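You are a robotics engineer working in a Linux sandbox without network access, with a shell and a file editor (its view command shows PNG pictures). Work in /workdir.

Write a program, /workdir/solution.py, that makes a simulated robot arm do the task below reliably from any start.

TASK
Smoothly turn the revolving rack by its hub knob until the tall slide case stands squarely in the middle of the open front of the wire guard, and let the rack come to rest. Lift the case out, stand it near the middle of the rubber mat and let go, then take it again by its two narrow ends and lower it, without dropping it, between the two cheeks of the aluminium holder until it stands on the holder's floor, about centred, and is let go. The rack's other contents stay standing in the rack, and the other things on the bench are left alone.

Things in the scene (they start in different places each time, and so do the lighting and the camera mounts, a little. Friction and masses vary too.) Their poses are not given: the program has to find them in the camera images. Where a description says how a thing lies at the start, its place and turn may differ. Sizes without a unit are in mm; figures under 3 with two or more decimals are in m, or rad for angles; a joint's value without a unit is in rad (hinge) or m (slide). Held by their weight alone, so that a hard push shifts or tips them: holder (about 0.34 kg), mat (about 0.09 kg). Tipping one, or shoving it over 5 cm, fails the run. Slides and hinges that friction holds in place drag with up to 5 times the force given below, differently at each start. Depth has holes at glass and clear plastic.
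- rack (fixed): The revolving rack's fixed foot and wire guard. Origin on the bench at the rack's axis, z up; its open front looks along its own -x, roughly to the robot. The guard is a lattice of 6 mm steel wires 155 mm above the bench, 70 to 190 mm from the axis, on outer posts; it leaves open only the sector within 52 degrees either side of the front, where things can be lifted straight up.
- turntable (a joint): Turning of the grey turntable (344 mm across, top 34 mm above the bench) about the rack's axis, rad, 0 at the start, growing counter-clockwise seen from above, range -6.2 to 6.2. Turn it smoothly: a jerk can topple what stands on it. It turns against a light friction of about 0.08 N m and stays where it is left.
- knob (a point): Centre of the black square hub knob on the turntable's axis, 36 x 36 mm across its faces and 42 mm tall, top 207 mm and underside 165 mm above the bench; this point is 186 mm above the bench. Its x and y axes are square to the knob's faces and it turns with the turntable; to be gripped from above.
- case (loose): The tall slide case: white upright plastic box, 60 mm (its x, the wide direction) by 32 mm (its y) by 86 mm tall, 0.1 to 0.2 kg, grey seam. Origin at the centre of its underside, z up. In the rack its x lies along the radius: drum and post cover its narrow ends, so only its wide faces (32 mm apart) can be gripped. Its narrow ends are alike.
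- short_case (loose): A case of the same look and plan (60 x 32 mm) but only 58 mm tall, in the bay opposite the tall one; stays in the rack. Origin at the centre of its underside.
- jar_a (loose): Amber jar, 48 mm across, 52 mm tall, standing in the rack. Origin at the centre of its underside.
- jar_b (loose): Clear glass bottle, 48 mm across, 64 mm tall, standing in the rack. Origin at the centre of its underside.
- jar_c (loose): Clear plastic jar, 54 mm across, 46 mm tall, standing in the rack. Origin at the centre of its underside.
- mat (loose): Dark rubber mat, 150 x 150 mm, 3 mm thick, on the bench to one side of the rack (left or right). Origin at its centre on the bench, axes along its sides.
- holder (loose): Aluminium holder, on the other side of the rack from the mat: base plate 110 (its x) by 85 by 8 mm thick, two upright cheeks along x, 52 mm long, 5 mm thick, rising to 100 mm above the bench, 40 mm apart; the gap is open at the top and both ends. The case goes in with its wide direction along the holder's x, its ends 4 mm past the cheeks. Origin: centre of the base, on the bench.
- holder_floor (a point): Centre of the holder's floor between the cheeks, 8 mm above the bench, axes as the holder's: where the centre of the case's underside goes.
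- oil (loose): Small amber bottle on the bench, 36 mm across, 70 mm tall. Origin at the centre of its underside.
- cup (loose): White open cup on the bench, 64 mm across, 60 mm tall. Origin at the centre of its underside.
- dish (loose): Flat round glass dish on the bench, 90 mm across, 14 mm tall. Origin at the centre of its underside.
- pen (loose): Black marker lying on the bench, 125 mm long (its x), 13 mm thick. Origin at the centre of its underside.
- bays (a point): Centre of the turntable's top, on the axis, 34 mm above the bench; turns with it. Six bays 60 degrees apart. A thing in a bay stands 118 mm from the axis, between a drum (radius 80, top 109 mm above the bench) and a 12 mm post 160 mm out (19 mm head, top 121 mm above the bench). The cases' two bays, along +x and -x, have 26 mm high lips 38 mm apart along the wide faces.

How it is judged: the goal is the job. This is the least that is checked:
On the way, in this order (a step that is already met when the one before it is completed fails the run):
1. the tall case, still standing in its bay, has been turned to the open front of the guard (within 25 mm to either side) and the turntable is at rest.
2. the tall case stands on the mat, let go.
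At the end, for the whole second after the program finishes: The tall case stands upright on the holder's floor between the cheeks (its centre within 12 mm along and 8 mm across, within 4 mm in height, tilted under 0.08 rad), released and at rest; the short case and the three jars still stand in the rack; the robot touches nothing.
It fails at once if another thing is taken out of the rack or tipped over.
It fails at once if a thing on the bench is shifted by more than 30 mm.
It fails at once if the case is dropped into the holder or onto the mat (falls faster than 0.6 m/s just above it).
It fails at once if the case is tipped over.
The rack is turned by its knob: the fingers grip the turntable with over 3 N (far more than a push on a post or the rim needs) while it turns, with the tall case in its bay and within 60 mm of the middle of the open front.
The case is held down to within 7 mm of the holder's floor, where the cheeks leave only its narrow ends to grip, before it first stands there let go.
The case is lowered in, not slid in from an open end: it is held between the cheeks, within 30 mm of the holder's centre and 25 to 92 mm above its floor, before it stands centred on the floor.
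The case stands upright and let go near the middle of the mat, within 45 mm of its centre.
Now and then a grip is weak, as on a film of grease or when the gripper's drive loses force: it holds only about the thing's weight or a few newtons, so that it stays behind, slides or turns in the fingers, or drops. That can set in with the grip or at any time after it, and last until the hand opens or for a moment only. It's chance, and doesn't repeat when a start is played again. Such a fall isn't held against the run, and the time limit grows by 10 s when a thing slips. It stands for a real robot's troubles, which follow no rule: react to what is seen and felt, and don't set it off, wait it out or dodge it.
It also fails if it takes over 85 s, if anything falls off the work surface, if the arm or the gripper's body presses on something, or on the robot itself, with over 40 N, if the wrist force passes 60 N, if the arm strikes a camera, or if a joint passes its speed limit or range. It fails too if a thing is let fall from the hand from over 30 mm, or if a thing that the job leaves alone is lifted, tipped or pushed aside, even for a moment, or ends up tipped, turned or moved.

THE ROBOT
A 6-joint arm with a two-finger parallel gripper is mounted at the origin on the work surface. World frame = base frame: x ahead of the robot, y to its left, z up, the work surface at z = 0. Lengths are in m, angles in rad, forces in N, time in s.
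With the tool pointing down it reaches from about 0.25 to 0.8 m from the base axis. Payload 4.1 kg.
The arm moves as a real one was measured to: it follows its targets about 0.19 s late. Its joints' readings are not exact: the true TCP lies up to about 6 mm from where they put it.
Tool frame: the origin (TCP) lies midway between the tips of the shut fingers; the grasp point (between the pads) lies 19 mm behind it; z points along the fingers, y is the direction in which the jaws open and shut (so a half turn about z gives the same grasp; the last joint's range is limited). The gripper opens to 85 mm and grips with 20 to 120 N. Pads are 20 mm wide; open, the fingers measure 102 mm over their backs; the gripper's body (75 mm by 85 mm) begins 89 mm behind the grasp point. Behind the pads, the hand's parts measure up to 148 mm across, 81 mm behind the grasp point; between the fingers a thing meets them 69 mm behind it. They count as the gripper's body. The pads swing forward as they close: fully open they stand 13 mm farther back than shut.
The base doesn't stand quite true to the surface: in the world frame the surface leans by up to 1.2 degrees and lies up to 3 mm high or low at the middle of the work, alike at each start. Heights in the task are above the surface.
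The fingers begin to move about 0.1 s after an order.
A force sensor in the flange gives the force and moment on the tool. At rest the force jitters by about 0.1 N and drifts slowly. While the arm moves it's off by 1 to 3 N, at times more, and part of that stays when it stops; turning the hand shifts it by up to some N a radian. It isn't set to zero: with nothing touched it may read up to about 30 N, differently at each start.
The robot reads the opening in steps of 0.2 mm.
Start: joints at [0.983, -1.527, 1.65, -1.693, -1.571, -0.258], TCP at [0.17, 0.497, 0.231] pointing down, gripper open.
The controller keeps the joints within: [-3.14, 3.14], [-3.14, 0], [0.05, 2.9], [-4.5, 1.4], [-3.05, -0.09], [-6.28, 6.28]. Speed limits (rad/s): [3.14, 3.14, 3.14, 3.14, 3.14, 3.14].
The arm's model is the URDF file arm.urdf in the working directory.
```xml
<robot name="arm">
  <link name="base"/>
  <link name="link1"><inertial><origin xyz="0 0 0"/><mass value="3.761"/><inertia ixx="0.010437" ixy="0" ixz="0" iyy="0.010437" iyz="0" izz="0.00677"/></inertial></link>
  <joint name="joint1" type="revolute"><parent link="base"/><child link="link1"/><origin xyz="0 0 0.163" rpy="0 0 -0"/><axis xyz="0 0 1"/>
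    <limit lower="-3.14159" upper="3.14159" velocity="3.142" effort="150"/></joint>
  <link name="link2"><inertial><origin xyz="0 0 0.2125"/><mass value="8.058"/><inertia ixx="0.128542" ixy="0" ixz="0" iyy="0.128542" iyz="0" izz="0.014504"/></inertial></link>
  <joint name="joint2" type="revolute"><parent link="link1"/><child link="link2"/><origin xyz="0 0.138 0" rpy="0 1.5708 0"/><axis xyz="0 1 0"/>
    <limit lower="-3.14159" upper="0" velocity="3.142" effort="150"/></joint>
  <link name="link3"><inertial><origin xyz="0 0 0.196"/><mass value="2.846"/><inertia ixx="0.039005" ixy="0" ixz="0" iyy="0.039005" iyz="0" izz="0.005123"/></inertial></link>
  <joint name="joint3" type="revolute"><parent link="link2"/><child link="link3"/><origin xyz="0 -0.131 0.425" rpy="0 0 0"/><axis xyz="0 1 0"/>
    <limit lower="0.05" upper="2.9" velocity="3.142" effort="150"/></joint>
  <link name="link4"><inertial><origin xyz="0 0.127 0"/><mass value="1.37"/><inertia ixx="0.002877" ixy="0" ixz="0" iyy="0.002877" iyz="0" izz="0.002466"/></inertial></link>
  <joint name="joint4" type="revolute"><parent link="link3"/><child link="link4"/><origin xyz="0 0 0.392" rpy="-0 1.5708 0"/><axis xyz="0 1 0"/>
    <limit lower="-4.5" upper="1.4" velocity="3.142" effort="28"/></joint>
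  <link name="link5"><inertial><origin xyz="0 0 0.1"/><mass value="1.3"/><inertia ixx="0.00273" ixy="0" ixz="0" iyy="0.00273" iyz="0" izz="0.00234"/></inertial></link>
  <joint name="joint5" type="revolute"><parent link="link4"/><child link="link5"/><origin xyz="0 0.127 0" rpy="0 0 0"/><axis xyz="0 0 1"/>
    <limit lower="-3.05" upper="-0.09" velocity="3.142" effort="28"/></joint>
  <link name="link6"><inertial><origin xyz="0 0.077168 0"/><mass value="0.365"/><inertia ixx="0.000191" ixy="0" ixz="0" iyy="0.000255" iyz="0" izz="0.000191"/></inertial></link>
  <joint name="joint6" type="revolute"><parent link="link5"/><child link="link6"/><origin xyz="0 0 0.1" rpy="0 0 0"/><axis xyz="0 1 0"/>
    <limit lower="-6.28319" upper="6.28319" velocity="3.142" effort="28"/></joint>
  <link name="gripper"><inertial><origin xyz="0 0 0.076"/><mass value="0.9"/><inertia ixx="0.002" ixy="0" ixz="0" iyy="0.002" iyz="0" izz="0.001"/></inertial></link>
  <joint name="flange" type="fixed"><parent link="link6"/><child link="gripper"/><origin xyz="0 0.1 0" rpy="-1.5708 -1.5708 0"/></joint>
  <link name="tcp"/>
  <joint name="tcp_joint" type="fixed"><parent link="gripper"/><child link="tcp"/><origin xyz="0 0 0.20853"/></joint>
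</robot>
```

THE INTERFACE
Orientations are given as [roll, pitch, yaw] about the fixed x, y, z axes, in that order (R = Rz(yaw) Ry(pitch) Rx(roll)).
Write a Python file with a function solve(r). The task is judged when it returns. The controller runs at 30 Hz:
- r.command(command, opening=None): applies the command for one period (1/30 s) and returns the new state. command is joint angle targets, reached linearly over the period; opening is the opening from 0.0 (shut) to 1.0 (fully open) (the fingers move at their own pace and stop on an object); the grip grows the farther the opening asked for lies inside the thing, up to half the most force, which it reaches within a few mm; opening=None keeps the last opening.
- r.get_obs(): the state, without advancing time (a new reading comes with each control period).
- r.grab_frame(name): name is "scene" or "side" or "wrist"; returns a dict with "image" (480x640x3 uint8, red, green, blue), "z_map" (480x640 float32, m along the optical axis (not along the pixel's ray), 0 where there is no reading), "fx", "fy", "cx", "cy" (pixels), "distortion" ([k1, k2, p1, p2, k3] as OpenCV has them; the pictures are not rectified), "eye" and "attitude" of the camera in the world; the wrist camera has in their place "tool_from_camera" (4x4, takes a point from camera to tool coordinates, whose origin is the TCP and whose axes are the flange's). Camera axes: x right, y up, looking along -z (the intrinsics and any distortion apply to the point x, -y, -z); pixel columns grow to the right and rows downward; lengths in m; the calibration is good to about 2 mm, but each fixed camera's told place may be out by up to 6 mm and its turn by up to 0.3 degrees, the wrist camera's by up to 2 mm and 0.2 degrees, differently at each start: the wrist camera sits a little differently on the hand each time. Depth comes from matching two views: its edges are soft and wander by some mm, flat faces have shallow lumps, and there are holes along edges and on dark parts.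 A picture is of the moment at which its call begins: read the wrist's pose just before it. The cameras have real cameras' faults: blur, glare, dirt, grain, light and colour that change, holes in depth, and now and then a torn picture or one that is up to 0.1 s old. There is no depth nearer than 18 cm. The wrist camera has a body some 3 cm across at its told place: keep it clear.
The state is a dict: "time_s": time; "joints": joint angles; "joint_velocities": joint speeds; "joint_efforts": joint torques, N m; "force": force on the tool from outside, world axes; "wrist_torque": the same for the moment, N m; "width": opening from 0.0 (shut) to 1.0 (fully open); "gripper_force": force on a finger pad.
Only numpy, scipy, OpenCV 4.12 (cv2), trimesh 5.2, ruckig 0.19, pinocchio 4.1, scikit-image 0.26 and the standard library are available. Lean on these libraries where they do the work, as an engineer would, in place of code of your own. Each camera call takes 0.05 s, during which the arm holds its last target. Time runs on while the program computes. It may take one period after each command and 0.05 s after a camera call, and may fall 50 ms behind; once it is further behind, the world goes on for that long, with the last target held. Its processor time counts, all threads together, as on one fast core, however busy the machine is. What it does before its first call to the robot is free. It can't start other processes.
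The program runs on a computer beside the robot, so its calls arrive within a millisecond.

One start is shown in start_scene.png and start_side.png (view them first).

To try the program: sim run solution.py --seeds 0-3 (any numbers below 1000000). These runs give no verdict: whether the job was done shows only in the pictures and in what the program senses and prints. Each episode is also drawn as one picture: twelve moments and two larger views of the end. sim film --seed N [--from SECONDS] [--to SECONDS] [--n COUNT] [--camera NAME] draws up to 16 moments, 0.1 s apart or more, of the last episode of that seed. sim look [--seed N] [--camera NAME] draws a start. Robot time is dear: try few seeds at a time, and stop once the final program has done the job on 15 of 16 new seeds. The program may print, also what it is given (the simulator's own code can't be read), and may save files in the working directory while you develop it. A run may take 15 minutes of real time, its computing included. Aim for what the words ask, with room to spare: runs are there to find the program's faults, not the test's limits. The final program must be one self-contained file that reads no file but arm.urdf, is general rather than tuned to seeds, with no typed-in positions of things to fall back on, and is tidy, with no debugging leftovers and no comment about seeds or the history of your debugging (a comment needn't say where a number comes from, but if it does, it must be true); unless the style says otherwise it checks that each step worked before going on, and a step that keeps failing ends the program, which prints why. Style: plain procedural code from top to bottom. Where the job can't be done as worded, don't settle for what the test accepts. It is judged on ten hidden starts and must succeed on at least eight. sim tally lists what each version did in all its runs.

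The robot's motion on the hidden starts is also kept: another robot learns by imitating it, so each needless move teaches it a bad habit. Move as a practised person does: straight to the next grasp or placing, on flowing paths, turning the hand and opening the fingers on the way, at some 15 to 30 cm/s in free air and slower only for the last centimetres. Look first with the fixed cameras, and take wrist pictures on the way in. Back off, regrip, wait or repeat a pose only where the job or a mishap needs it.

View /workdir/start_scene.png

View /workdir/start_side.png

```bash
cd /workdir; ls -la; sim --help; sim run --help; sim look --help; sim film --help; nproc; python -V
```

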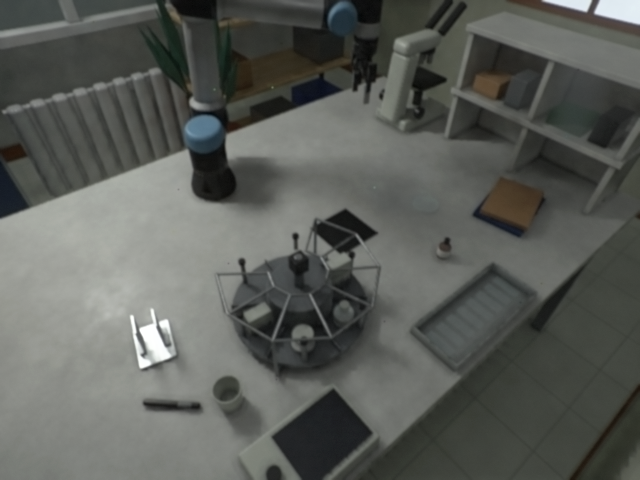

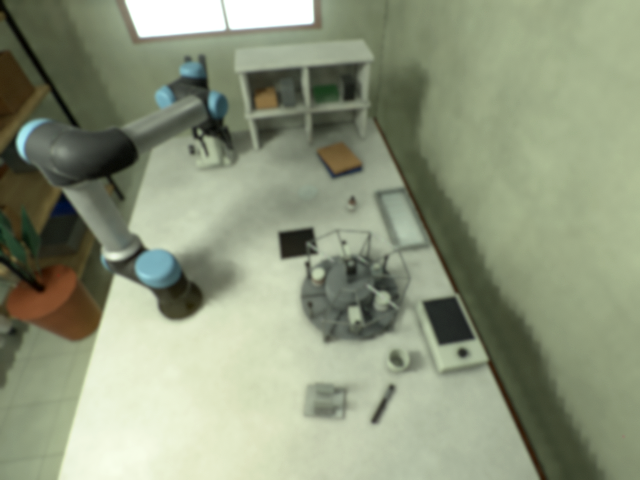

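```text
total 664
drwxr-xr-x  3 agent agent   4096 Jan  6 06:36 .
drwxr-xr-x 23 root  root    4096 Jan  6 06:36 ..
-rw-r--r--  1 agent agent   2854 Jan  1  1970 arm.urdf
drwxr-xr-x  2 agent agent   4096 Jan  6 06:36 pics
-rw-r--r--  1 agent agent 323913 Jan  1  1970 start_scene.png
-rw-r--r--  1 agent agent 331938 Jan  1  1970 start_side.png
usage: sim [-h] {run,look,film,tally} ...

positional arguments:
  {run,look,film,tally}

options:
  -h, --help            show this help message and exit
usage: sim run [-h] [--seeds SEEDS] [--film] program

positional arguments:
  program

options:
  -h, --help     show this help message and exit
  --seeds SEEDS
  --film
usage: sim look [-h] [--seed SEED] [--camera CAMERA]

options:
  -h, --help       show this help message and exit
  --seed SEED
  --camera CAMERA
usage: sim film [-h] [--seed SEED] [--from START] [--to STOP] [--n N]
                [--camera CAMERA]

options:
  -h, --help       show this help message and exit
  --seed SEED
  --from START
  --to STOP
  --n N
  --camera CAMERA
4
Python 3.13.15
```

```bash
cd /workdir; mkdir -p data; cat > cap0.py <<'E'
import pickle, numpy as np, time, os
def solve(r):
    o=r.get_obs()
    d={'obs':o}
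    for n in ('scene','side','wrist'):
        d[n]=[r.grab_frame(n) for _ in range(3)]
    k=len(os.listdir('data'))
    pickle.dump(d,open('data/s_%d.pkl'%k,'wb'))
    print(k,o)
    for n in ('scene','side','wrist'):
        print(n,{a:b for a,b in d[n][0].items() if a not in('image','z_map')})
E
sim run cap0.py --seeds 0; ls data pics
```

```text
seed 0: ran (1.75 s)
  peaks (forces smoothed over 0.04 s; joint_speed as a share of its limit): {'wrist_N': 0.03, 'joint_speed': 0.0}
  printed:
    0 {'time_s': 0.0, 'joints': array([ 0.982896, -1.527096,  1.649604, -1.6932  , -1.5708  , -0.258108]), 'joint_velocities': array([ 0.0008833 , -0.00041946, -0.00144186, -0.00084039, -0.00121954,
           -0.00024178]), 'joint_efforts': array([ 1.86084964e-01, -2.58568143e+01, -2.28419088e+01, -2.46989513e+00,
           -1.72502654e-02,  2.23244994e-03]), 'force': array([  4.80582365,   8.70653022, -14.54961175]), 'wrist_torque': array([ 0.22229143, -0.28119306, -0.09361318]), 'gripper_force': 0.0, 'width': 1.0007259953161591}
    scene {'fx': 426.58666666666664, 'fy': 426.58666666666664, 'cx': 319.5, 'cy': 239.5, 'distortion': array([-0.05,  0.06,  0.  ,  0.  ,  0.  ]), 'eye': array([ 1.11435333, -0.45980256,  0.90669358]), 'attitude': array([ 0.77149885, -0.02109669,  0.9040367 ])}
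    side {'fx': 335.14285714285717, 'fy': 335.14285714285717, 'cx': 330.92857142857144, 'cy': 247.21428571428572, 'distortion': array([-0.0305,  0.    ,  0.    ,  0.    ,  0.    ]), 'eye': array([ 0.44548931, -0.72668636,  0.98947737]), 'attitude': array([ 0.71205176, -0.00877169, -0.1182921 ])}
    wrist {'fx': 388.57, 'fy': 388.52, 'cx': 314.81, 'cy': 244.15, 'distortion': array([-0.04981,  0.05189, -0.00034,  0.00079, -0.01515]), 'tool_from_camera': array([[ 4.17147653e-04,  9.73165867e-01,  2.30104371e-01,
             6.88208958e-02],
           [ 9.99998474e-01, -1.56159483e-05, -1.74681649e-03,
             2.60376839e-03],
           [-1.69634888e-03,  2.30104749e-01, -9.73164389e-01,
            -1.89190814e-01],
           [ 0.00000000e+00,  0.00000000e+00,  0.00000000e+00,
             1.00000000e+00]])}
1 run
data:
s_0.pkl

pics:
```

```bash
cd /workdir; sim run cap0.py --seeds 1-11 | grep -E "^seed|^    [0-9]+ " | cut -c1-60; ls -l --time-style=full-iso data pics; sim tally
```

```text
seed 1: ran (1.75 s)
    3 {'time_s': 0.0, 'joints': array([ 0.982896, -1.527096,
seed 2: ran (1.75 s)
    4 {'time_s': 0.0, 'joints': array([ 0.982908, -1.527096,
seed 3: ran (1.75 s)
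    2 {'time_s': 0.0, 'joints': array([ 0.982896, -1.527096,
seed 4: ran (1.75 s)
    1 {'time_s': 0.0, 'joints': array([ 0.982896, -1.527096,
seed 5: ran (1.88 s, 0.13 s of it while the program computed
    5 {'time_s': 0.0, 'joints': array([ 0.982908, -1.527096,
seed 6: ran (1.75 s)
    6 {'time_s': 0.0, 'joints': array([ 0.982896, -1.527096,
seed 7: ran (1.75 s)
    8 {'time_s': 0.0, 'joints': array([ 0.982896, -1.527096,
seed 8: ran (1.82 s, 0.07 s of it while the program computed
    7 {'time_s': 0.0, 'joints': array([ 0.982896, -1.527096,
seed 9: ran (1.75 s)
    9 {'time_s': 0.0, 'joints': array([ 0.982908, -1.527108,
seed 10: ran (1.75 s)
    11 {'time_s': 0.0, 'joints': array([ 0.982896, -1.527096
seed 11: ran (1.75 s)
    10 {'time_s': 0.0, 'joints': array([ 0.982908, -1.527096
data:
total 226848
-rw-r--r-- 1 agent agent 19357497 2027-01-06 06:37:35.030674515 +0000 s_0.pkl
-rw-r--r-- 1 agent agent 19357497 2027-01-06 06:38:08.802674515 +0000 s_1.pkl
-rw-r--r-- 1 agent agent 19357497 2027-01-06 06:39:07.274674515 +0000 s_10.pkl
-rw-r--r-- 1 agent agent 19357497 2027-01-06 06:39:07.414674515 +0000 s_11.pkl
-rw-r--r-- 1 agent agent 19357497 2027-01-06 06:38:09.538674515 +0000 s_2.pkl
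-rw-r--r-- 1 agent agent 19357497 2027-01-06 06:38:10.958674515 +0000 s_3.pkl
-rw-r--r-- 1 agent agent 19357497 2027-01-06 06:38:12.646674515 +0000 s_4.pkl
-rw-r--r-- 1 agent agent 19357497 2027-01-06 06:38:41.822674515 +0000 s_5.pkl
-rw-r--r-- 1 agent agent 19357497 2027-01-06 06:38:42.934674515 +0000 s_6.pkl
-rw-r--r-- 1 agent agent 19357497 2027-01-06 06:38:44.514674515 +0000 s_7.pkl
-rw-r--r-- 1 agent agent 19357497 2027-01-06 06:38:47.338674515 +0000 s_8.pkl
-rw-r--r-- 1 agent agent 19357497 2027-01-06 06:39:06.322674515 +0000 s_9.pkl

pics:
total 0
version 1, cap0.py: 12 runs, on seeds 0-11; peak wrist force 0 N, highest fall 0 mm, largest shift of a thing to be left alone 0 mm
The program as it stands hasn't run.
```

```bash
cd /workdir; cd data; for p in 0:0 3:1 4:2 2:3 1:4 5:5 6:6 8:7 7:8 9:9 11:10 10:11; do mv s_${p%:*}.pkl seed${p#*:}.pkl; done; cd ..
cat > v.py <<'E'
import pickle,numpy as np,cv2
for cam in('scene','side'):
  ims=[pickle.load(open(f'data/seed{i}.pkl','rb'))[cam][0]['image'] for i in range(12)]
  cv2.imwrite(f'/tmp/{cam}.png',np.vstack([np.hstack(ims[i:i+3]) for i in range(0,12,3)])[...,::-1])
d=pickle.load(open('data/seed0.pkl','rb'))
rows=[]
for cam in('scene','side','wrist'):
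  f=d[cam][0];z=f['z_map']
  c=cv2.applyColorMap(np.clip((z-(.7 if cam!='wrist' else .1))/.8*255,0,255).astype('u1'),cv2.COLORMAP_TURBO);c[z==0]=0
  rows.append(np.hstack([f['image'][...,::-1],c]))
cv2.imwrite('/tmp/d.png',np.vstack(rows))
for i in range(12):
  d=pickle.load(open(f'data/seed{i}.pkl','rb'));print([ (d[c][0]['eye'].round(3),d[c][0]['attitude'].round(3)) for c in('scene','side')])
E
python v.py
```

View /tmp/scene.png

View /tmp/side.png

View /tmp/d.png

```text
[(array([ 1.114, -0.46 ,  0.907]), array([ 0.771, -0.021,  0.904])), (array([ 0.445, -0.727,  0.989]), array([ 0.712, -0.009, -0.118]))]
[(array([ 1.117, -0.481,  0.868]), array([ 0.807, -0.026,  0.88 ])), (array([ 0.445, -0.713,  1.004]), array([ 0.701,  0.015, -0.145]))]
[(array([ 1.134, -0.453,  0.893]), array([ 0.772, -0.003,  0.91 ])), (array([ 0.441, -0.709,  1.026]), array([ 0.678, -0.014, -0.139]))]
[(array([ 1.133, -0.469,  0.894]), array([ 0.775, -0.014,  0.907])), (array([ 0.425, -0.703,  0.99 ]), array([ 0.699, -0.011, -0.132]))]
[(array([ 1.131, -0.444,  0.894]), array([ 0.799, -0.01 ,  0.916])), (array([ 0.461, -0.74 ,  1.018]), array([ 0.703, -0.005, -0.065]))]
[(array([ 1.121, -0.472,  0.892]), array([ 0.782, -0.032,  0.9  ])), (array([ 0.428, -0.716,  1.009]), array([ 0.711,  0.013, -0.154]))]
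[(array([ 1.116, -0.465,  0.899]), array([ 0.783, -0.022,  0.89 ])), (array([ 0.446, -0.726,  1.003]), array([ 0.713, -0.026, -0.08 ]))]
[(array([ 1.109, -0.476,  0.867]), array([0.789, 0.003, 0.865])), (array([ 0.427, -0.731,  1.01 ]), array([ 0.708,  0.015, -0.139]))]
[(array([ 1.148, -0.46 ,  0.868]), array([ 0.815, -0.008,  0.932])), (array([ 0.46 , -0.726,  1.028]), array([ 0.701, -0.002, -0.104]))]
[(array([ 1.122, -0.452,  0.88 ]), array([ 0.797, -0.024,  0.895])), (array([ 0.458, -0.711,  1.013]), array([ 0.698, -0.018, -0.096]))]
[(array([ 1.118, -0.455,  0.891]), array([ 0.765, -0.022,  0.881])), (array([ 0.462, -0.709,  1.029]), array([ 0.69 , -0.02 , -0.086]))]
[(array([ 1.109, -0.443,  0.892]), array([ 0.774, -0.018,  0.927])), (array([ 0.452, -0.73 ,  1.032]), array([ 0.704, -0.002, -0.08 ]))]
```

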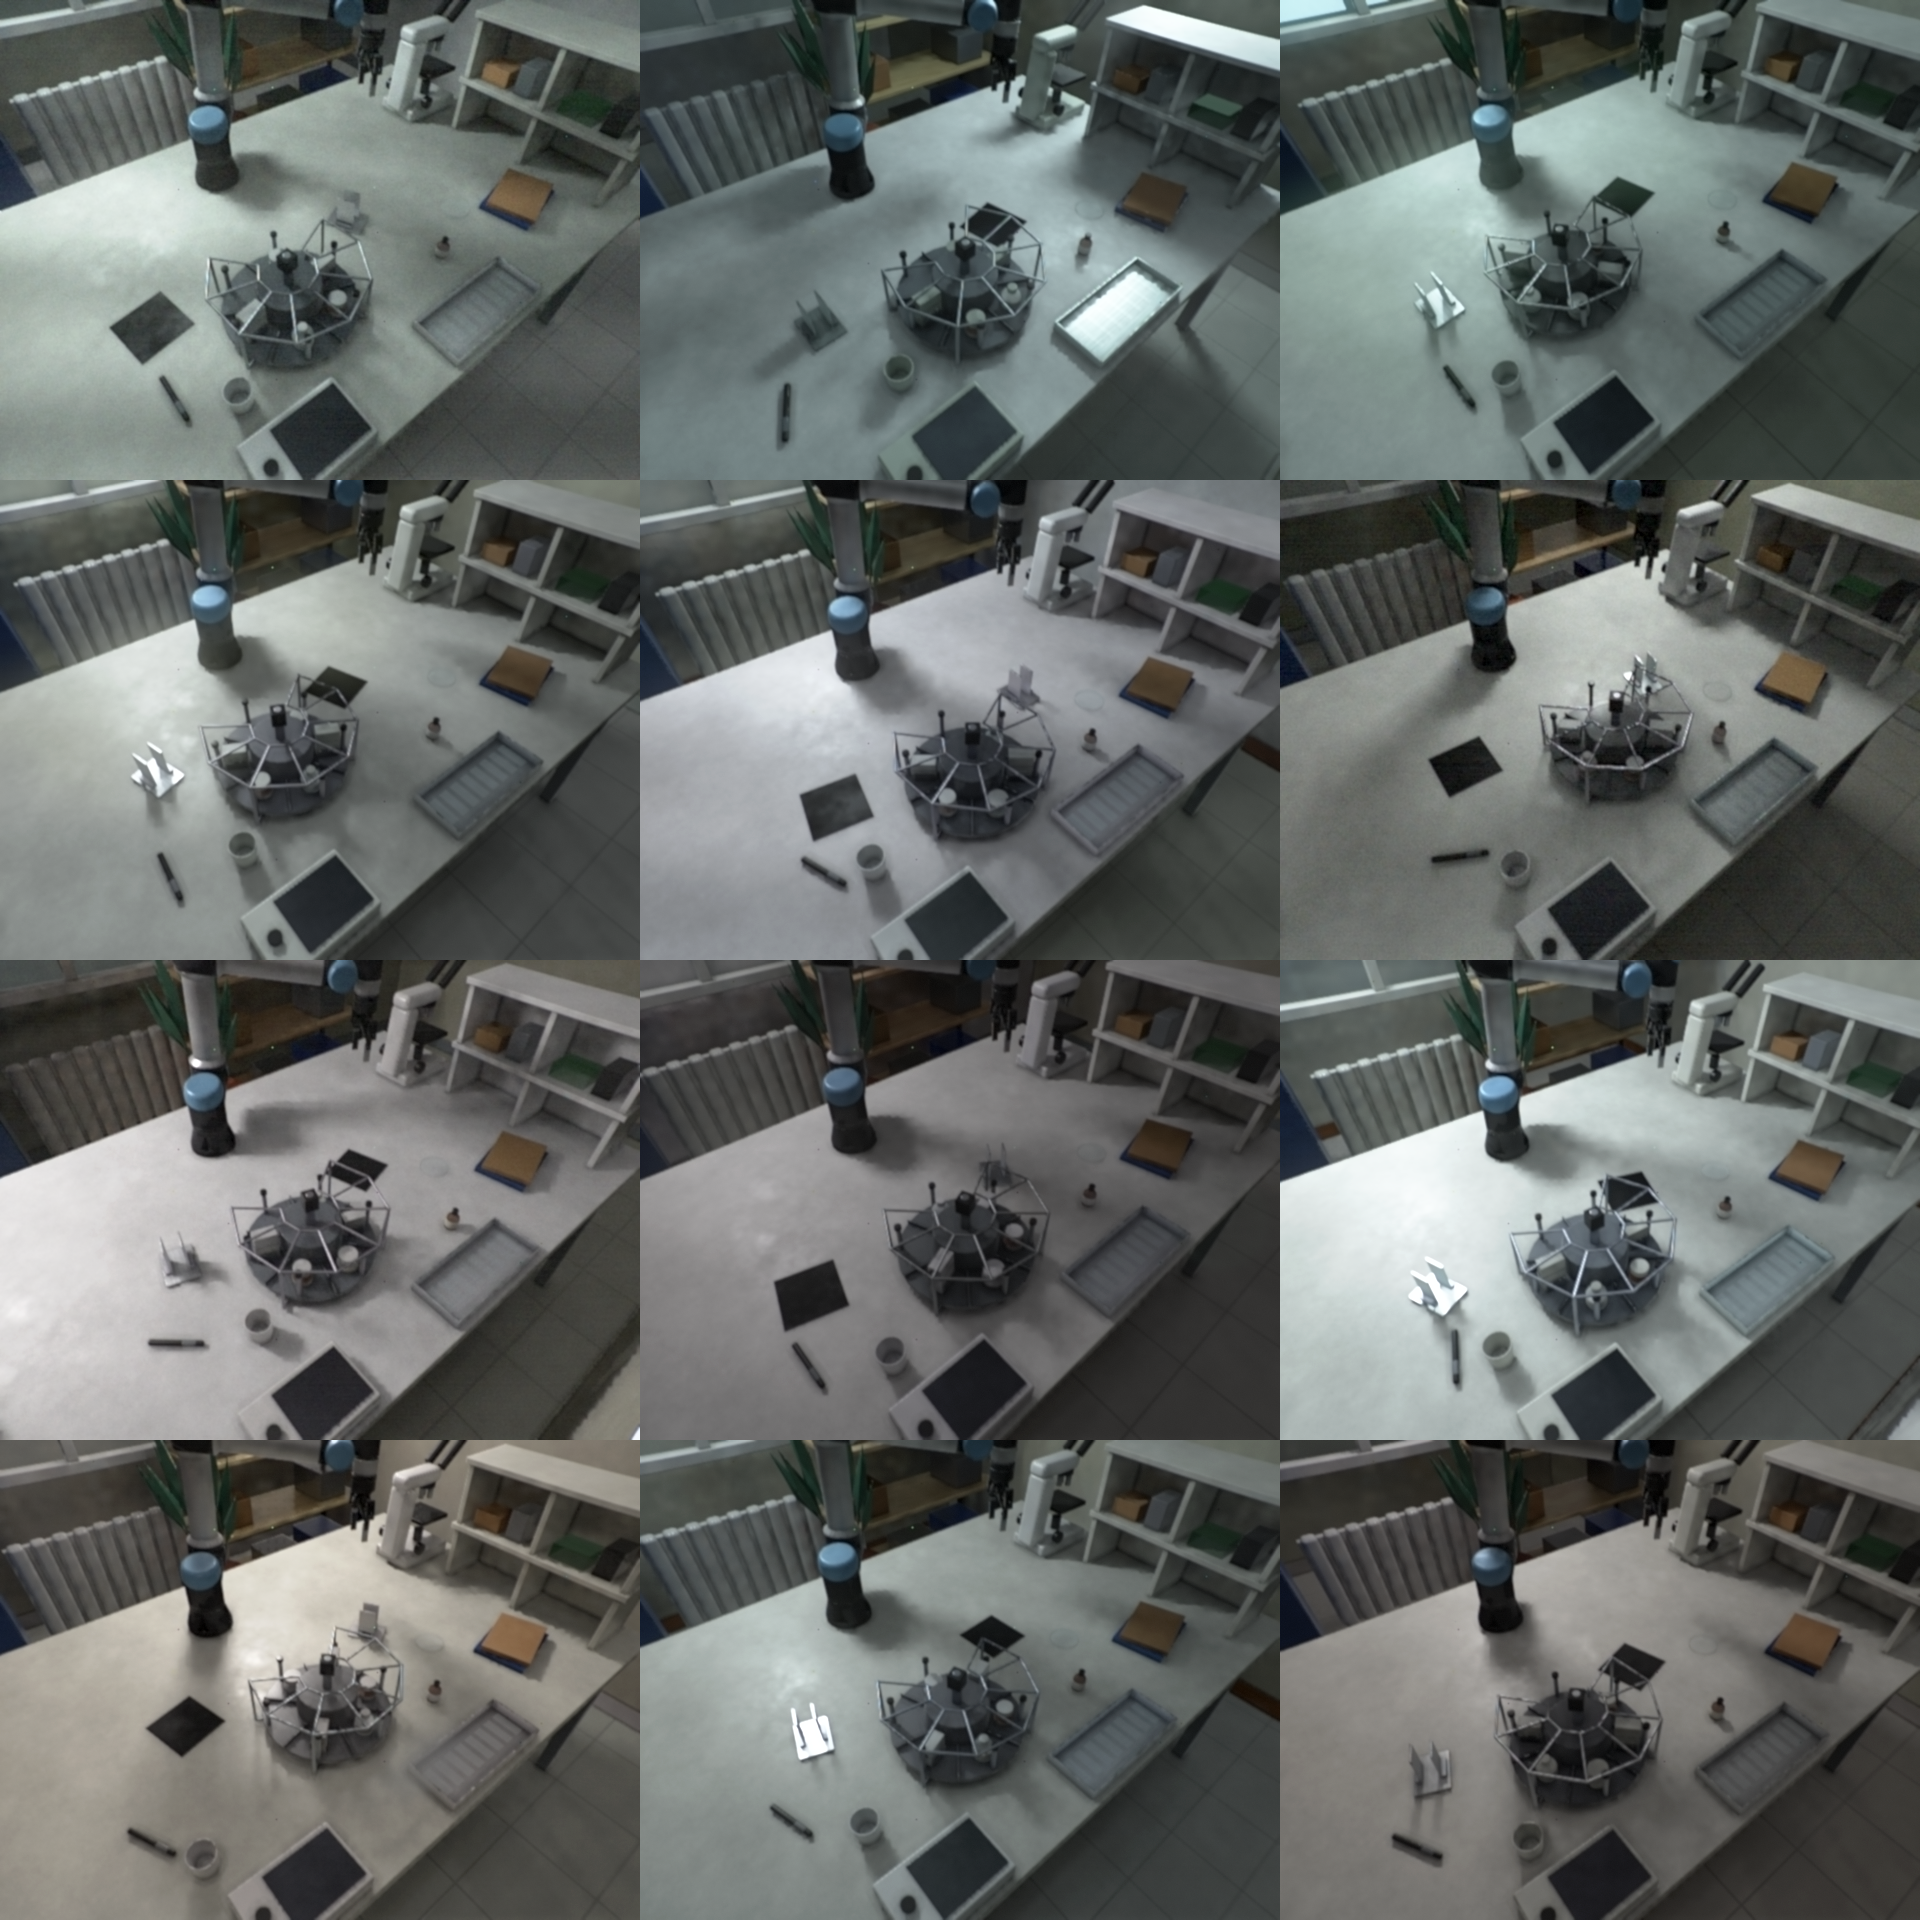

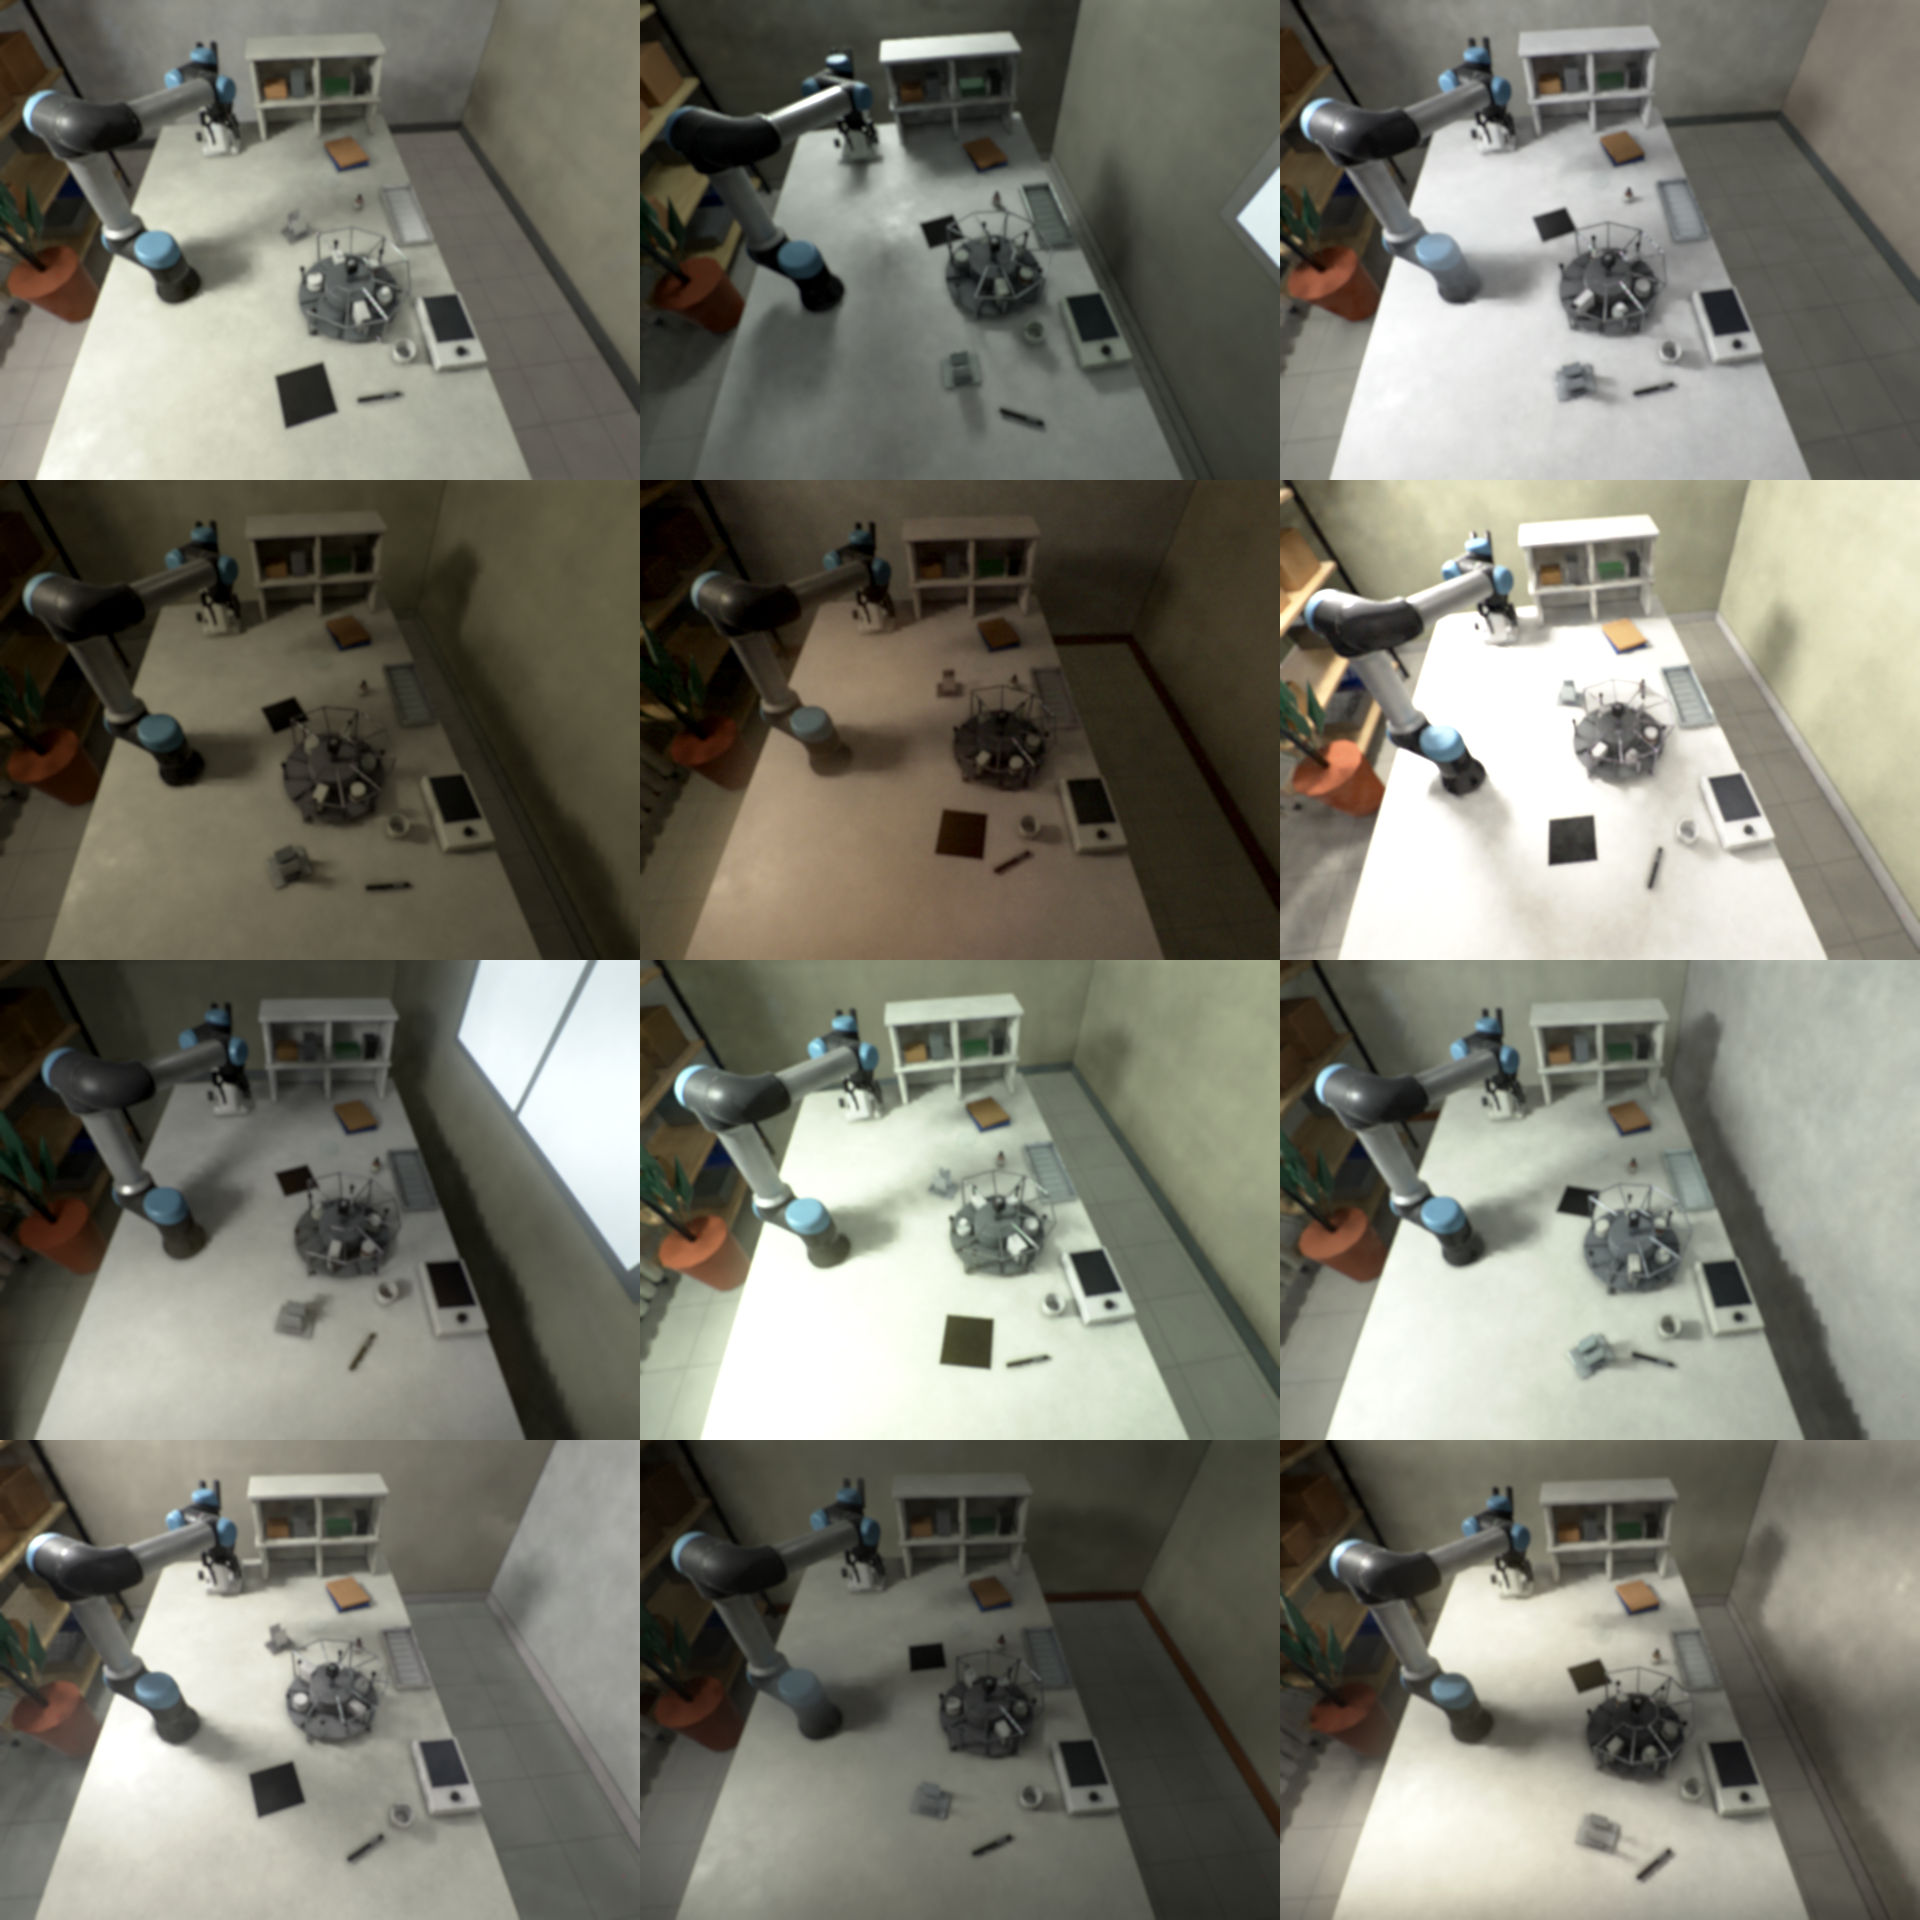

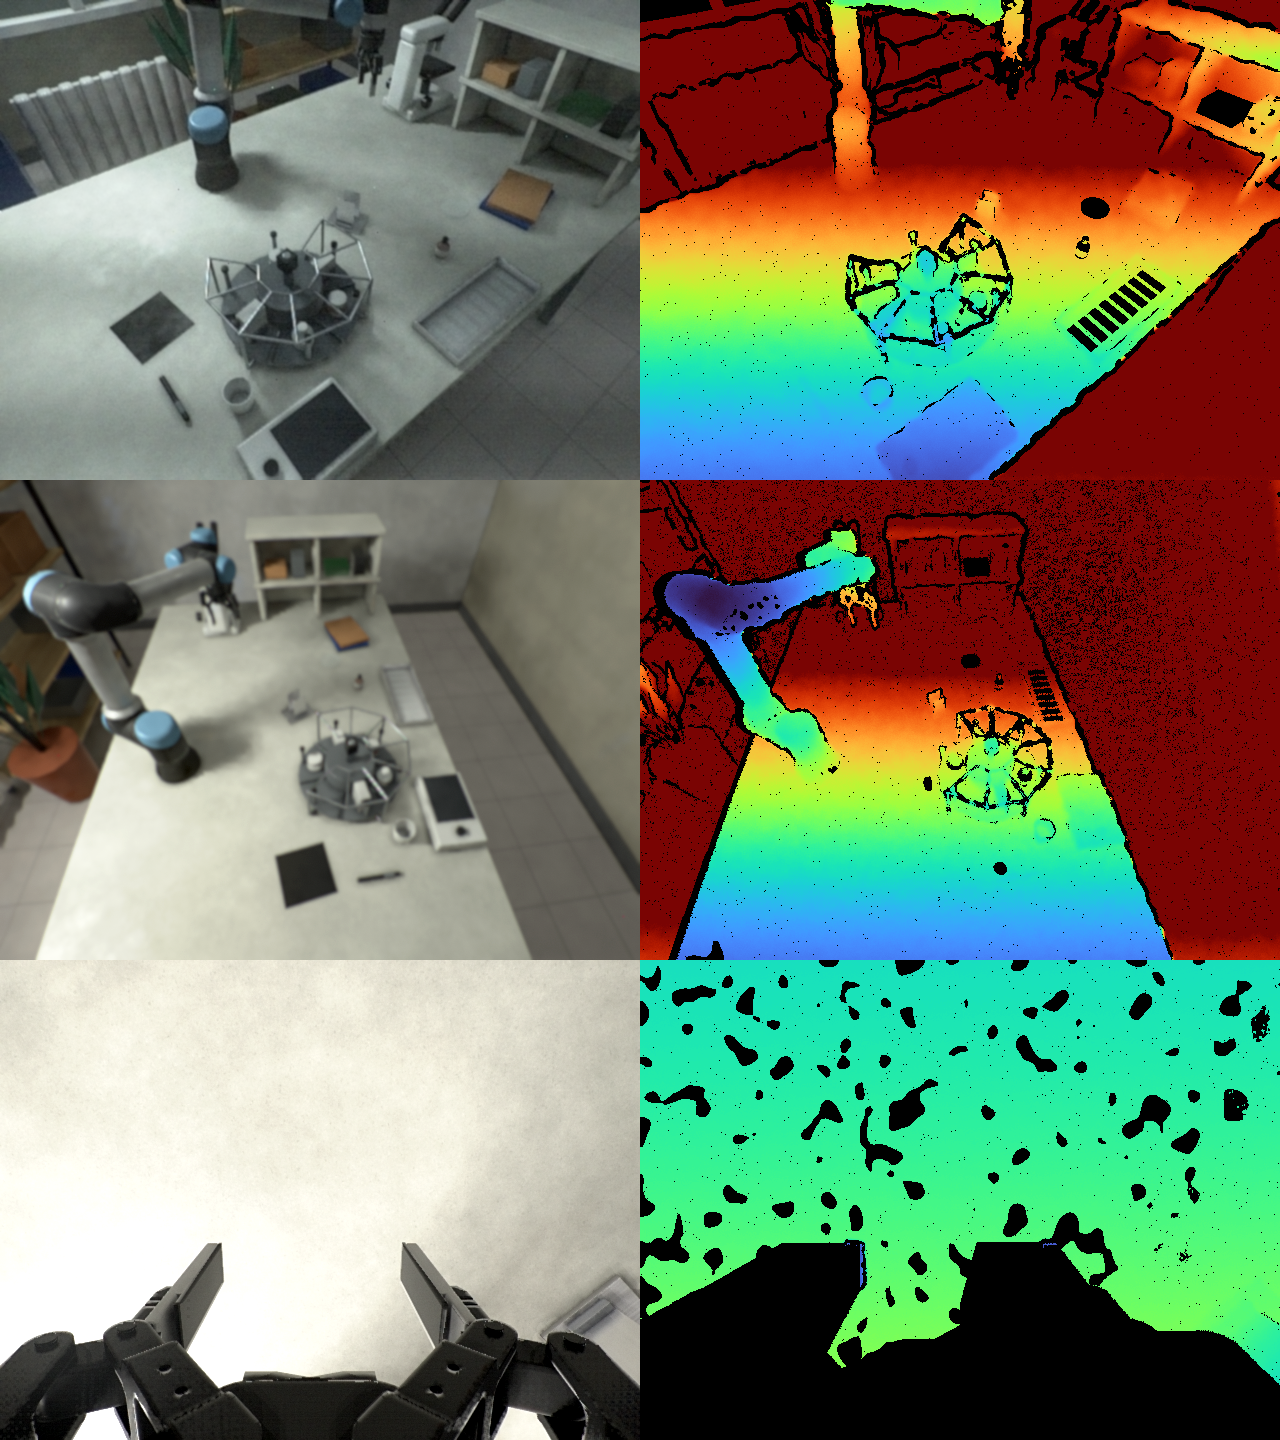

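```bash
cd /workdir; cat > lib.py <<'E'
import pickle,numpy as np,cv2
from scipy.spatial.transform import Rotation as Rot
def K(f): return np.array([[f['fx'],0,f['cx']],[0,f['fy'],f['cy']],[0,0,1]])
def rays(f):
    u,v=np.meshgrid(np.arange(640,dtype='f4'),np.arange(480,dtype='f4'))
    p=cv2.undistortPoints(np.stack([u,v],-1).reshape(-1,1,2),K(f),f['distortion']).reshape(480,640,2)
    return np.dstack([p[...,0],-p[...,1],-np.ones((480,640))])
def pose(f):
    T=np.eye(4);T[:3,:3]=Rot.from_euler('xyz',f['attitude']).as_matrix();T[:3,3]=f['eye'];return T
def cloud(f,T=None):
    if T is None:T=pose(f)
    return (rays(f)*f['z_map'][...,None])@T[:3,:3].T+T[:3,3], f['z_map']>0
def plane(P):
    m=(abs(P[:,2])<.025)&(P[:,0]>.15)&(P[:,0]<.8)&(abs(P[:,1])<.5)
    Q=P[m][::5];A=np.c_[Q[:,:2]-[.5,0],np.ones(len(Q))];w=np.ones(len(Q),bool)
    for t in(.01,.005,.003,.003):
        c=np.linalg.lstsq(A[w],Q[w,2],rcond=None)[0];w=abs(A@c-Q[:,2])<t
    return c,np.std((A@c-Q[:,2])[w])
def load(i): return pickle.load(open(f'data/seed{i}.pkl','rb'))
E
cat > v.py <<'E'
from lib import *
ims=[]
for i in range(12):
  d=load(i);row=[]
  for cam in('scene','side'):
    P,m=cloud(d[cam][0]);P=P[m];c,s=plane(P);print(i,cam,c.round(4),round(s,4))
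    h=P[:,2]-((P[:,:2]-[.5,0])@c[:2]+c[2])
    o=np.argsort(h);P=P[o];h=h[o]
    im=np.zeros((500,300,3),'u1');x=((P[:,0]-.25)/.002).astype(int);y=((.5-P[:,1])/.002).astype(int)
    k=(x>=0)&(x<299)&(y>=0)&(y<499)&(h<.25)
    col=cv2.applyColorMap(np.clip(h[k]/.22*255,0,255).astype('u1')[:,None],cv2.COLORMAP_TURBO)[:,0]
    im[y[k],x[k]]=col
    row.append(im)
  ims.append(np.hstack(row))
cv2.imwrite('/tmp/h.png',np.vstack([np.hstack(ims[i:i+3]) for i in range(0,9,3)]))
E
python v.py
```

View /tmp/h.png

```text
0 scene [0.0021 0.0223 0.0062] 0.0016
0 side [ 0.0025  0.0198 -0.0007] 0.0016
1 scene [ 0.0075  0.0211 -0.0014] 0.0016
1 side [ 0.0062  0.0194 -0.0097] 0.0016
2 scene [0.0059 0.0235 0.0031] 0.0016
2 side [0.0111 0.0206 0.0046] 0.0016
3 scene [ 0.0084  0.0171 -0.0023] 0.0016
3 side [ 0.0074  0.013  -0.0013] 0.0016
4 scene [0.0044 0.0194 0.0047] 0.0016
4 side [ 0.0051  0.0223 -0.0001] 0.0016
5 scene [0.0042 0.0173 0.0004] 0.0016
5 side [0.0073 0.0218 0.0124] 0.0017
6 scene [0.008  0.0183 0.0001] 0.0016
6 side [0.0104 0.0188 0.0043] 0.0016
7 scene [0.0029 0.0201 0.0061] 0.0016
7 side [0.0077 0.0181 0.0046] 0.0016
8 scene [ 0.009   0.0143 -0.0012] 0.0016
8 side [0.0067 0.0156 0.0027] 0.0016
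9 scene [0.008  0.0229 0.006 ] 0.0016
9 side [0.0045 0.0236 0.0011] 0.0016
10 scene [ 0.0102  0.0206 -0.0005] 0.0016
10 side [0.0028 0.023  0.0086] 0.0017
11 scene [0.0035 0.0184 0.0038] 0.0016
11 side [0.0058 0.0211 0.01  ] 0.0016
```

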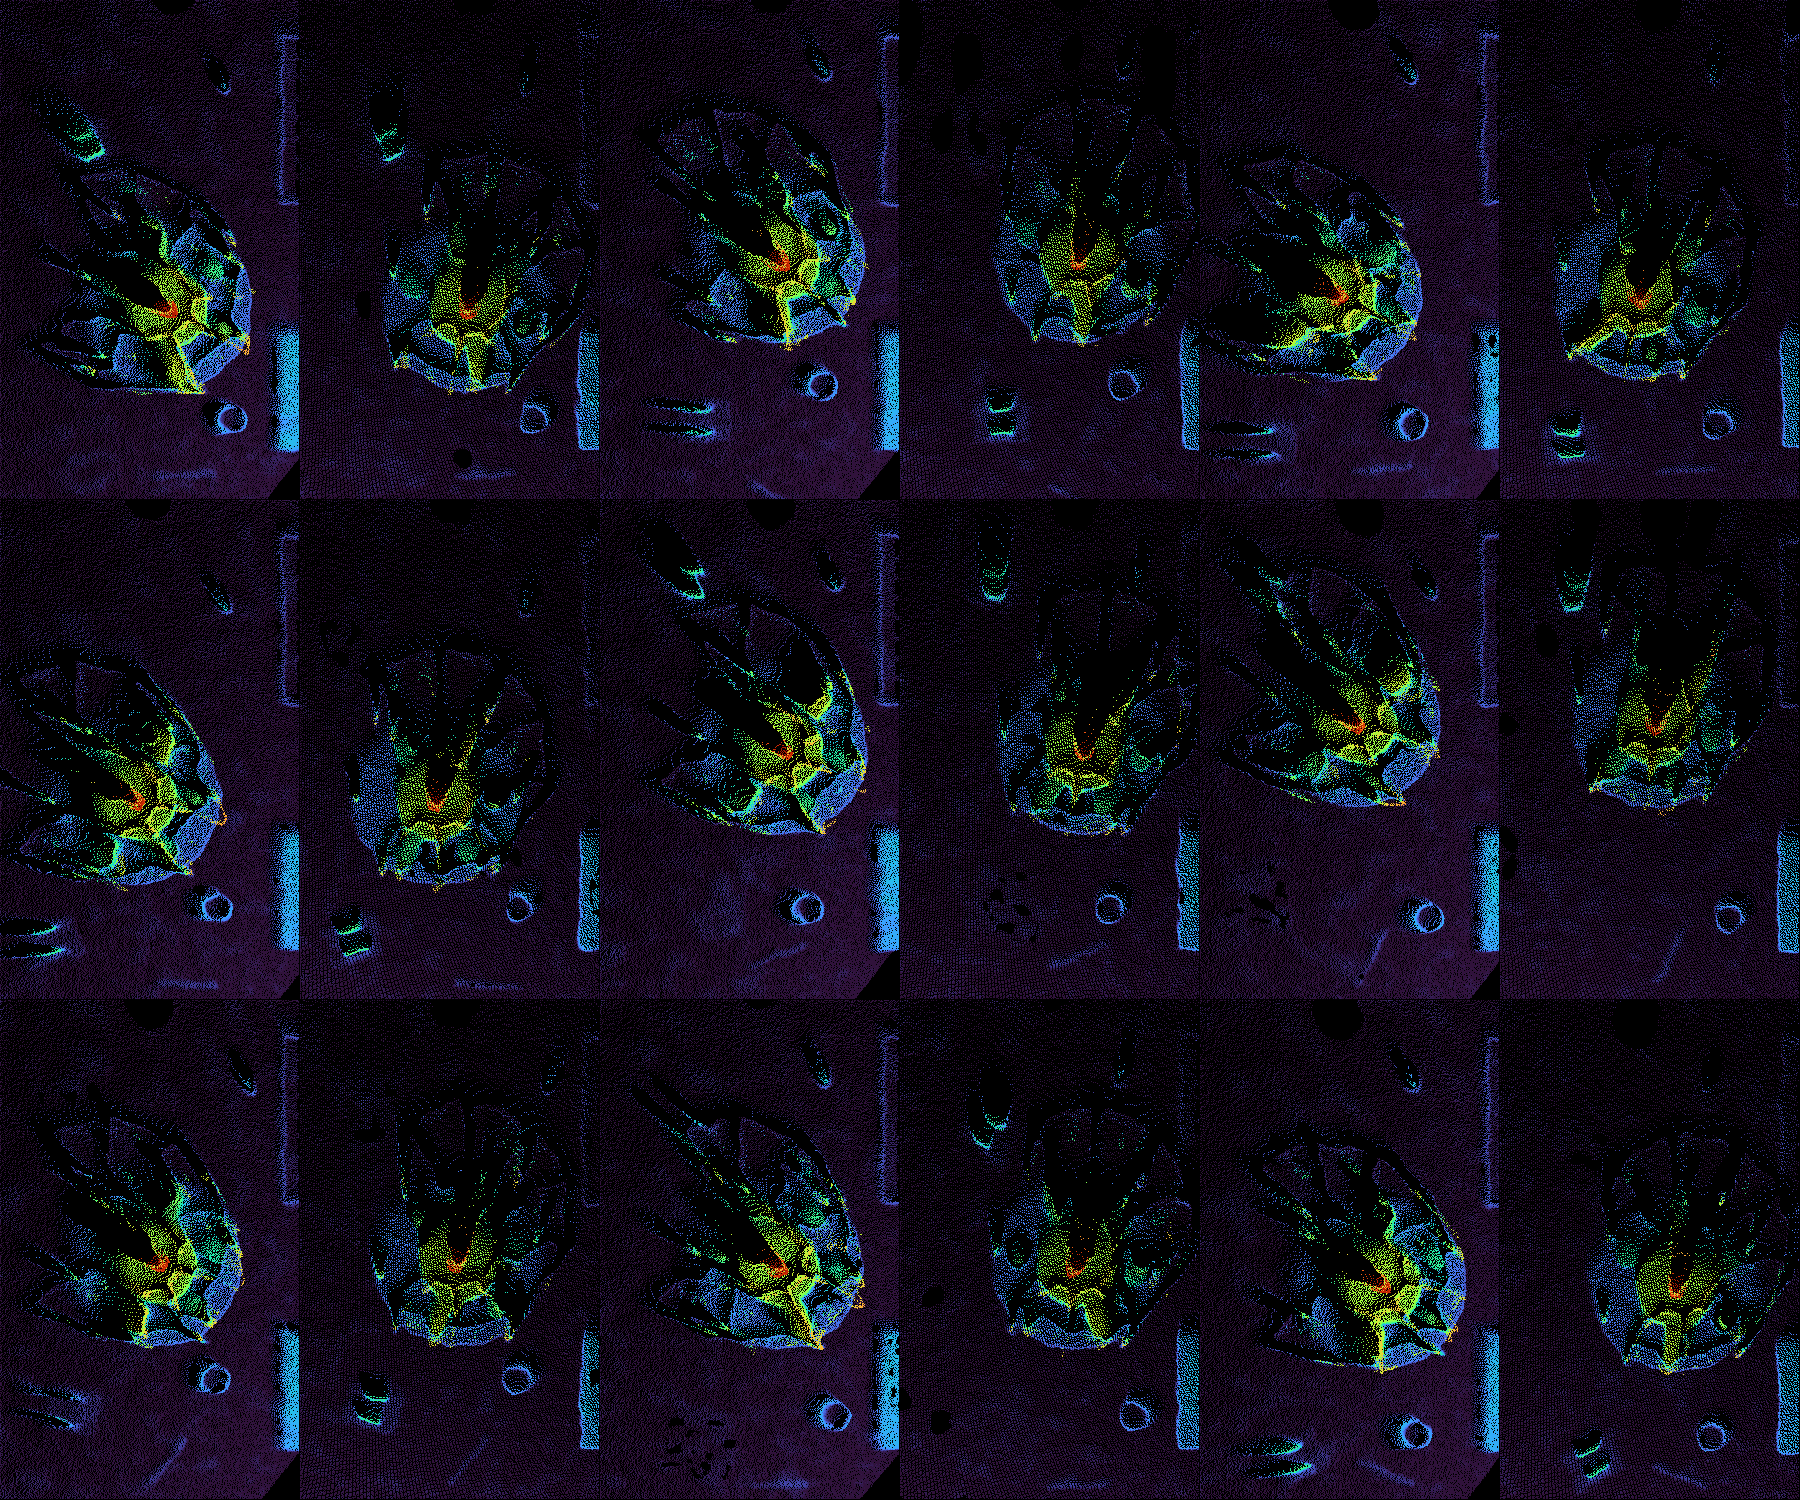

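```bash
cd /workdir; cat >> lib.py <<'E'
import pinocchio as pin
M=pin.buildModelFromUrdf('arm.urdf');D=M.createData();F=M.getFrameId('tcp')
def fk(q):
    pin.framesForwardKinematics(M,D,np.asarray(q));return D.oMf[F].homogeneous.copy()
def ik(p,R,q):
    q=q.copy()
    for _ in range(20):
        T=fk(q);e=np.r_[p-T[:3,3],pin.log3(R@T[:3,:3].T)]
        if abs(e).max()<1e-6:break
        q+=np.linalg.solve(pin.computeFrameJacobian(M,D,q,F,pin.LOCAL_WORLD_ALIGNED),e)
    return q
def down(y): return Rot.from_euler('xyz',[np.pi,0,y]).as_matrix()
E
python -c "
from lib import *
print(fk(load(0)['obs']['joints']).round(3))"
cat lib.py > cap1.py; cat >> cap1.py <<'E'
def solve(r):
    out={'shots':[],'log':[]}
    for n in('scene','side'): out[n]=[r.grab_frame(n)]
    P,m=cloud(out['scene'][0]);P=P[m]
    k=P[(P[:,2]>.185)&(P[:,2]<.23)&(P[:,0]>.4)&(P[:,0]<.75)&(abs(P[:,1])<.25)];k=np.median(k,0)
    q=r.get_obs()['joints'];T=fk(q);cur=np.r_[T[:3,3],np.arctan2(T[1,0],T[0,0])]
    def go(g,dur):
        nonlocal q,cur
        g=np.array(g);n=int(dur*30)
        for i in range(1,n+12):
            t=min(i/n,1);s=t**3*(10-15*t+6*t*t);x=cur+(g-cur)*s
            q=ik(x[:3],down(x[3]),q);o=r.command(q);out['log'].append((q.copy(),o))
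        cur=g
        o=r.get_obs();out['shots'].append((o,r.grab_frame('wrist')))
    y=cur[3]
    go([.40,.30,.30,y],1.5)
    go([.41,.33,.18,-np.pi/2],1.5)
    go([k[0]-.05,k[1]+.12,.33,-1.2],1.8)
    go([k[0],k[1]+.03,.28,-np.pi/2],1.0)
    go([k[0],k[1],.24,-np.pi/2],0.8)
    go([k[0]-.1,k[1],.24,-np.pi],1.5)
    go([.42,-.22,.24,-np.pi/2],1.5)
    go([.42,-.29,.17,-np.pi/2],1.0)
    pickle.dump(out,open('data/w_%d.pkl'%int(k[0]*1e5),'wb'));print(k)
E
sim run cap1.py --seeds 0-3; ls data pics
```

```text
[[ 0.324  0.946 -0.     0.17 ]
 [ 0.946 -0.324 -0.     0.497]
 [-0.    -0.    -1.     0.231]
 [ 0.     0.     0.     1.   ]]
seed 0: ran (15.33 s)
  peaks (forces smoothed over 0.04 s; joint_speed as a share of its limit): {'wrist_N': 0.93, 'joint_speed': 1.0}
  printed:
    [ 0.59387567 -0.1229478   0.20446211]
seed 1: ran (15.33 s)
  peaks (forces smoothed over 0.04 s; joint_speed as a share of its limit): {'wrist_N': 0.92, 'joint_speed': 1.0}
  printed:
    [ 0.61571983 -0.02882164  0.19945853]
seed 2: ran (15.4 s, 0.07 s of it while the program computed)
  peaks (forces smoothed over 0.04 s; joint_speed as a share of its limit): {'wrist_N': 0.93, 'joint_speed': 1.0}
  printed:
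    [ 0.52951879 -0.09440055  0.2035036 ]
seed 3: ran (15.38 s, 0.05 s of it while the program computed)
  peaks (forces smoothed over 0.04 s; joint_speed as a share of its limit): {'wrist_N': 0.93, 'joint_speed': 1.0}
  printed:
    [ 0.52808321 -0.10659515  0.19743488]
seed 0 drawn, picture: /workdir/pics/film_16_0.png
seed 1 drawn, picture: /workdir/pics/film_16_1.png
seed 2 drawn, picture: /workdir/pics/film_16_2.png
seed 3 drawn, picture: /workdir/pics/film_16_3.png
4 run
data:
seed0.pkl
seed1.pkl
seed10.pkl
seed11.pkl
seed2.pkl
seed3.pkl
seed4.pkl
seed5.pkl
seed6.pkl
seed7.pkl
seed8.pkl
seed9.pkl
w_52808.pkl
w_52951.pkl
w_59387.pkl
w_61571.pkl

pics:
film_16_0.png
film_16_1.png
film_16_2.png
film_16_3.png
```

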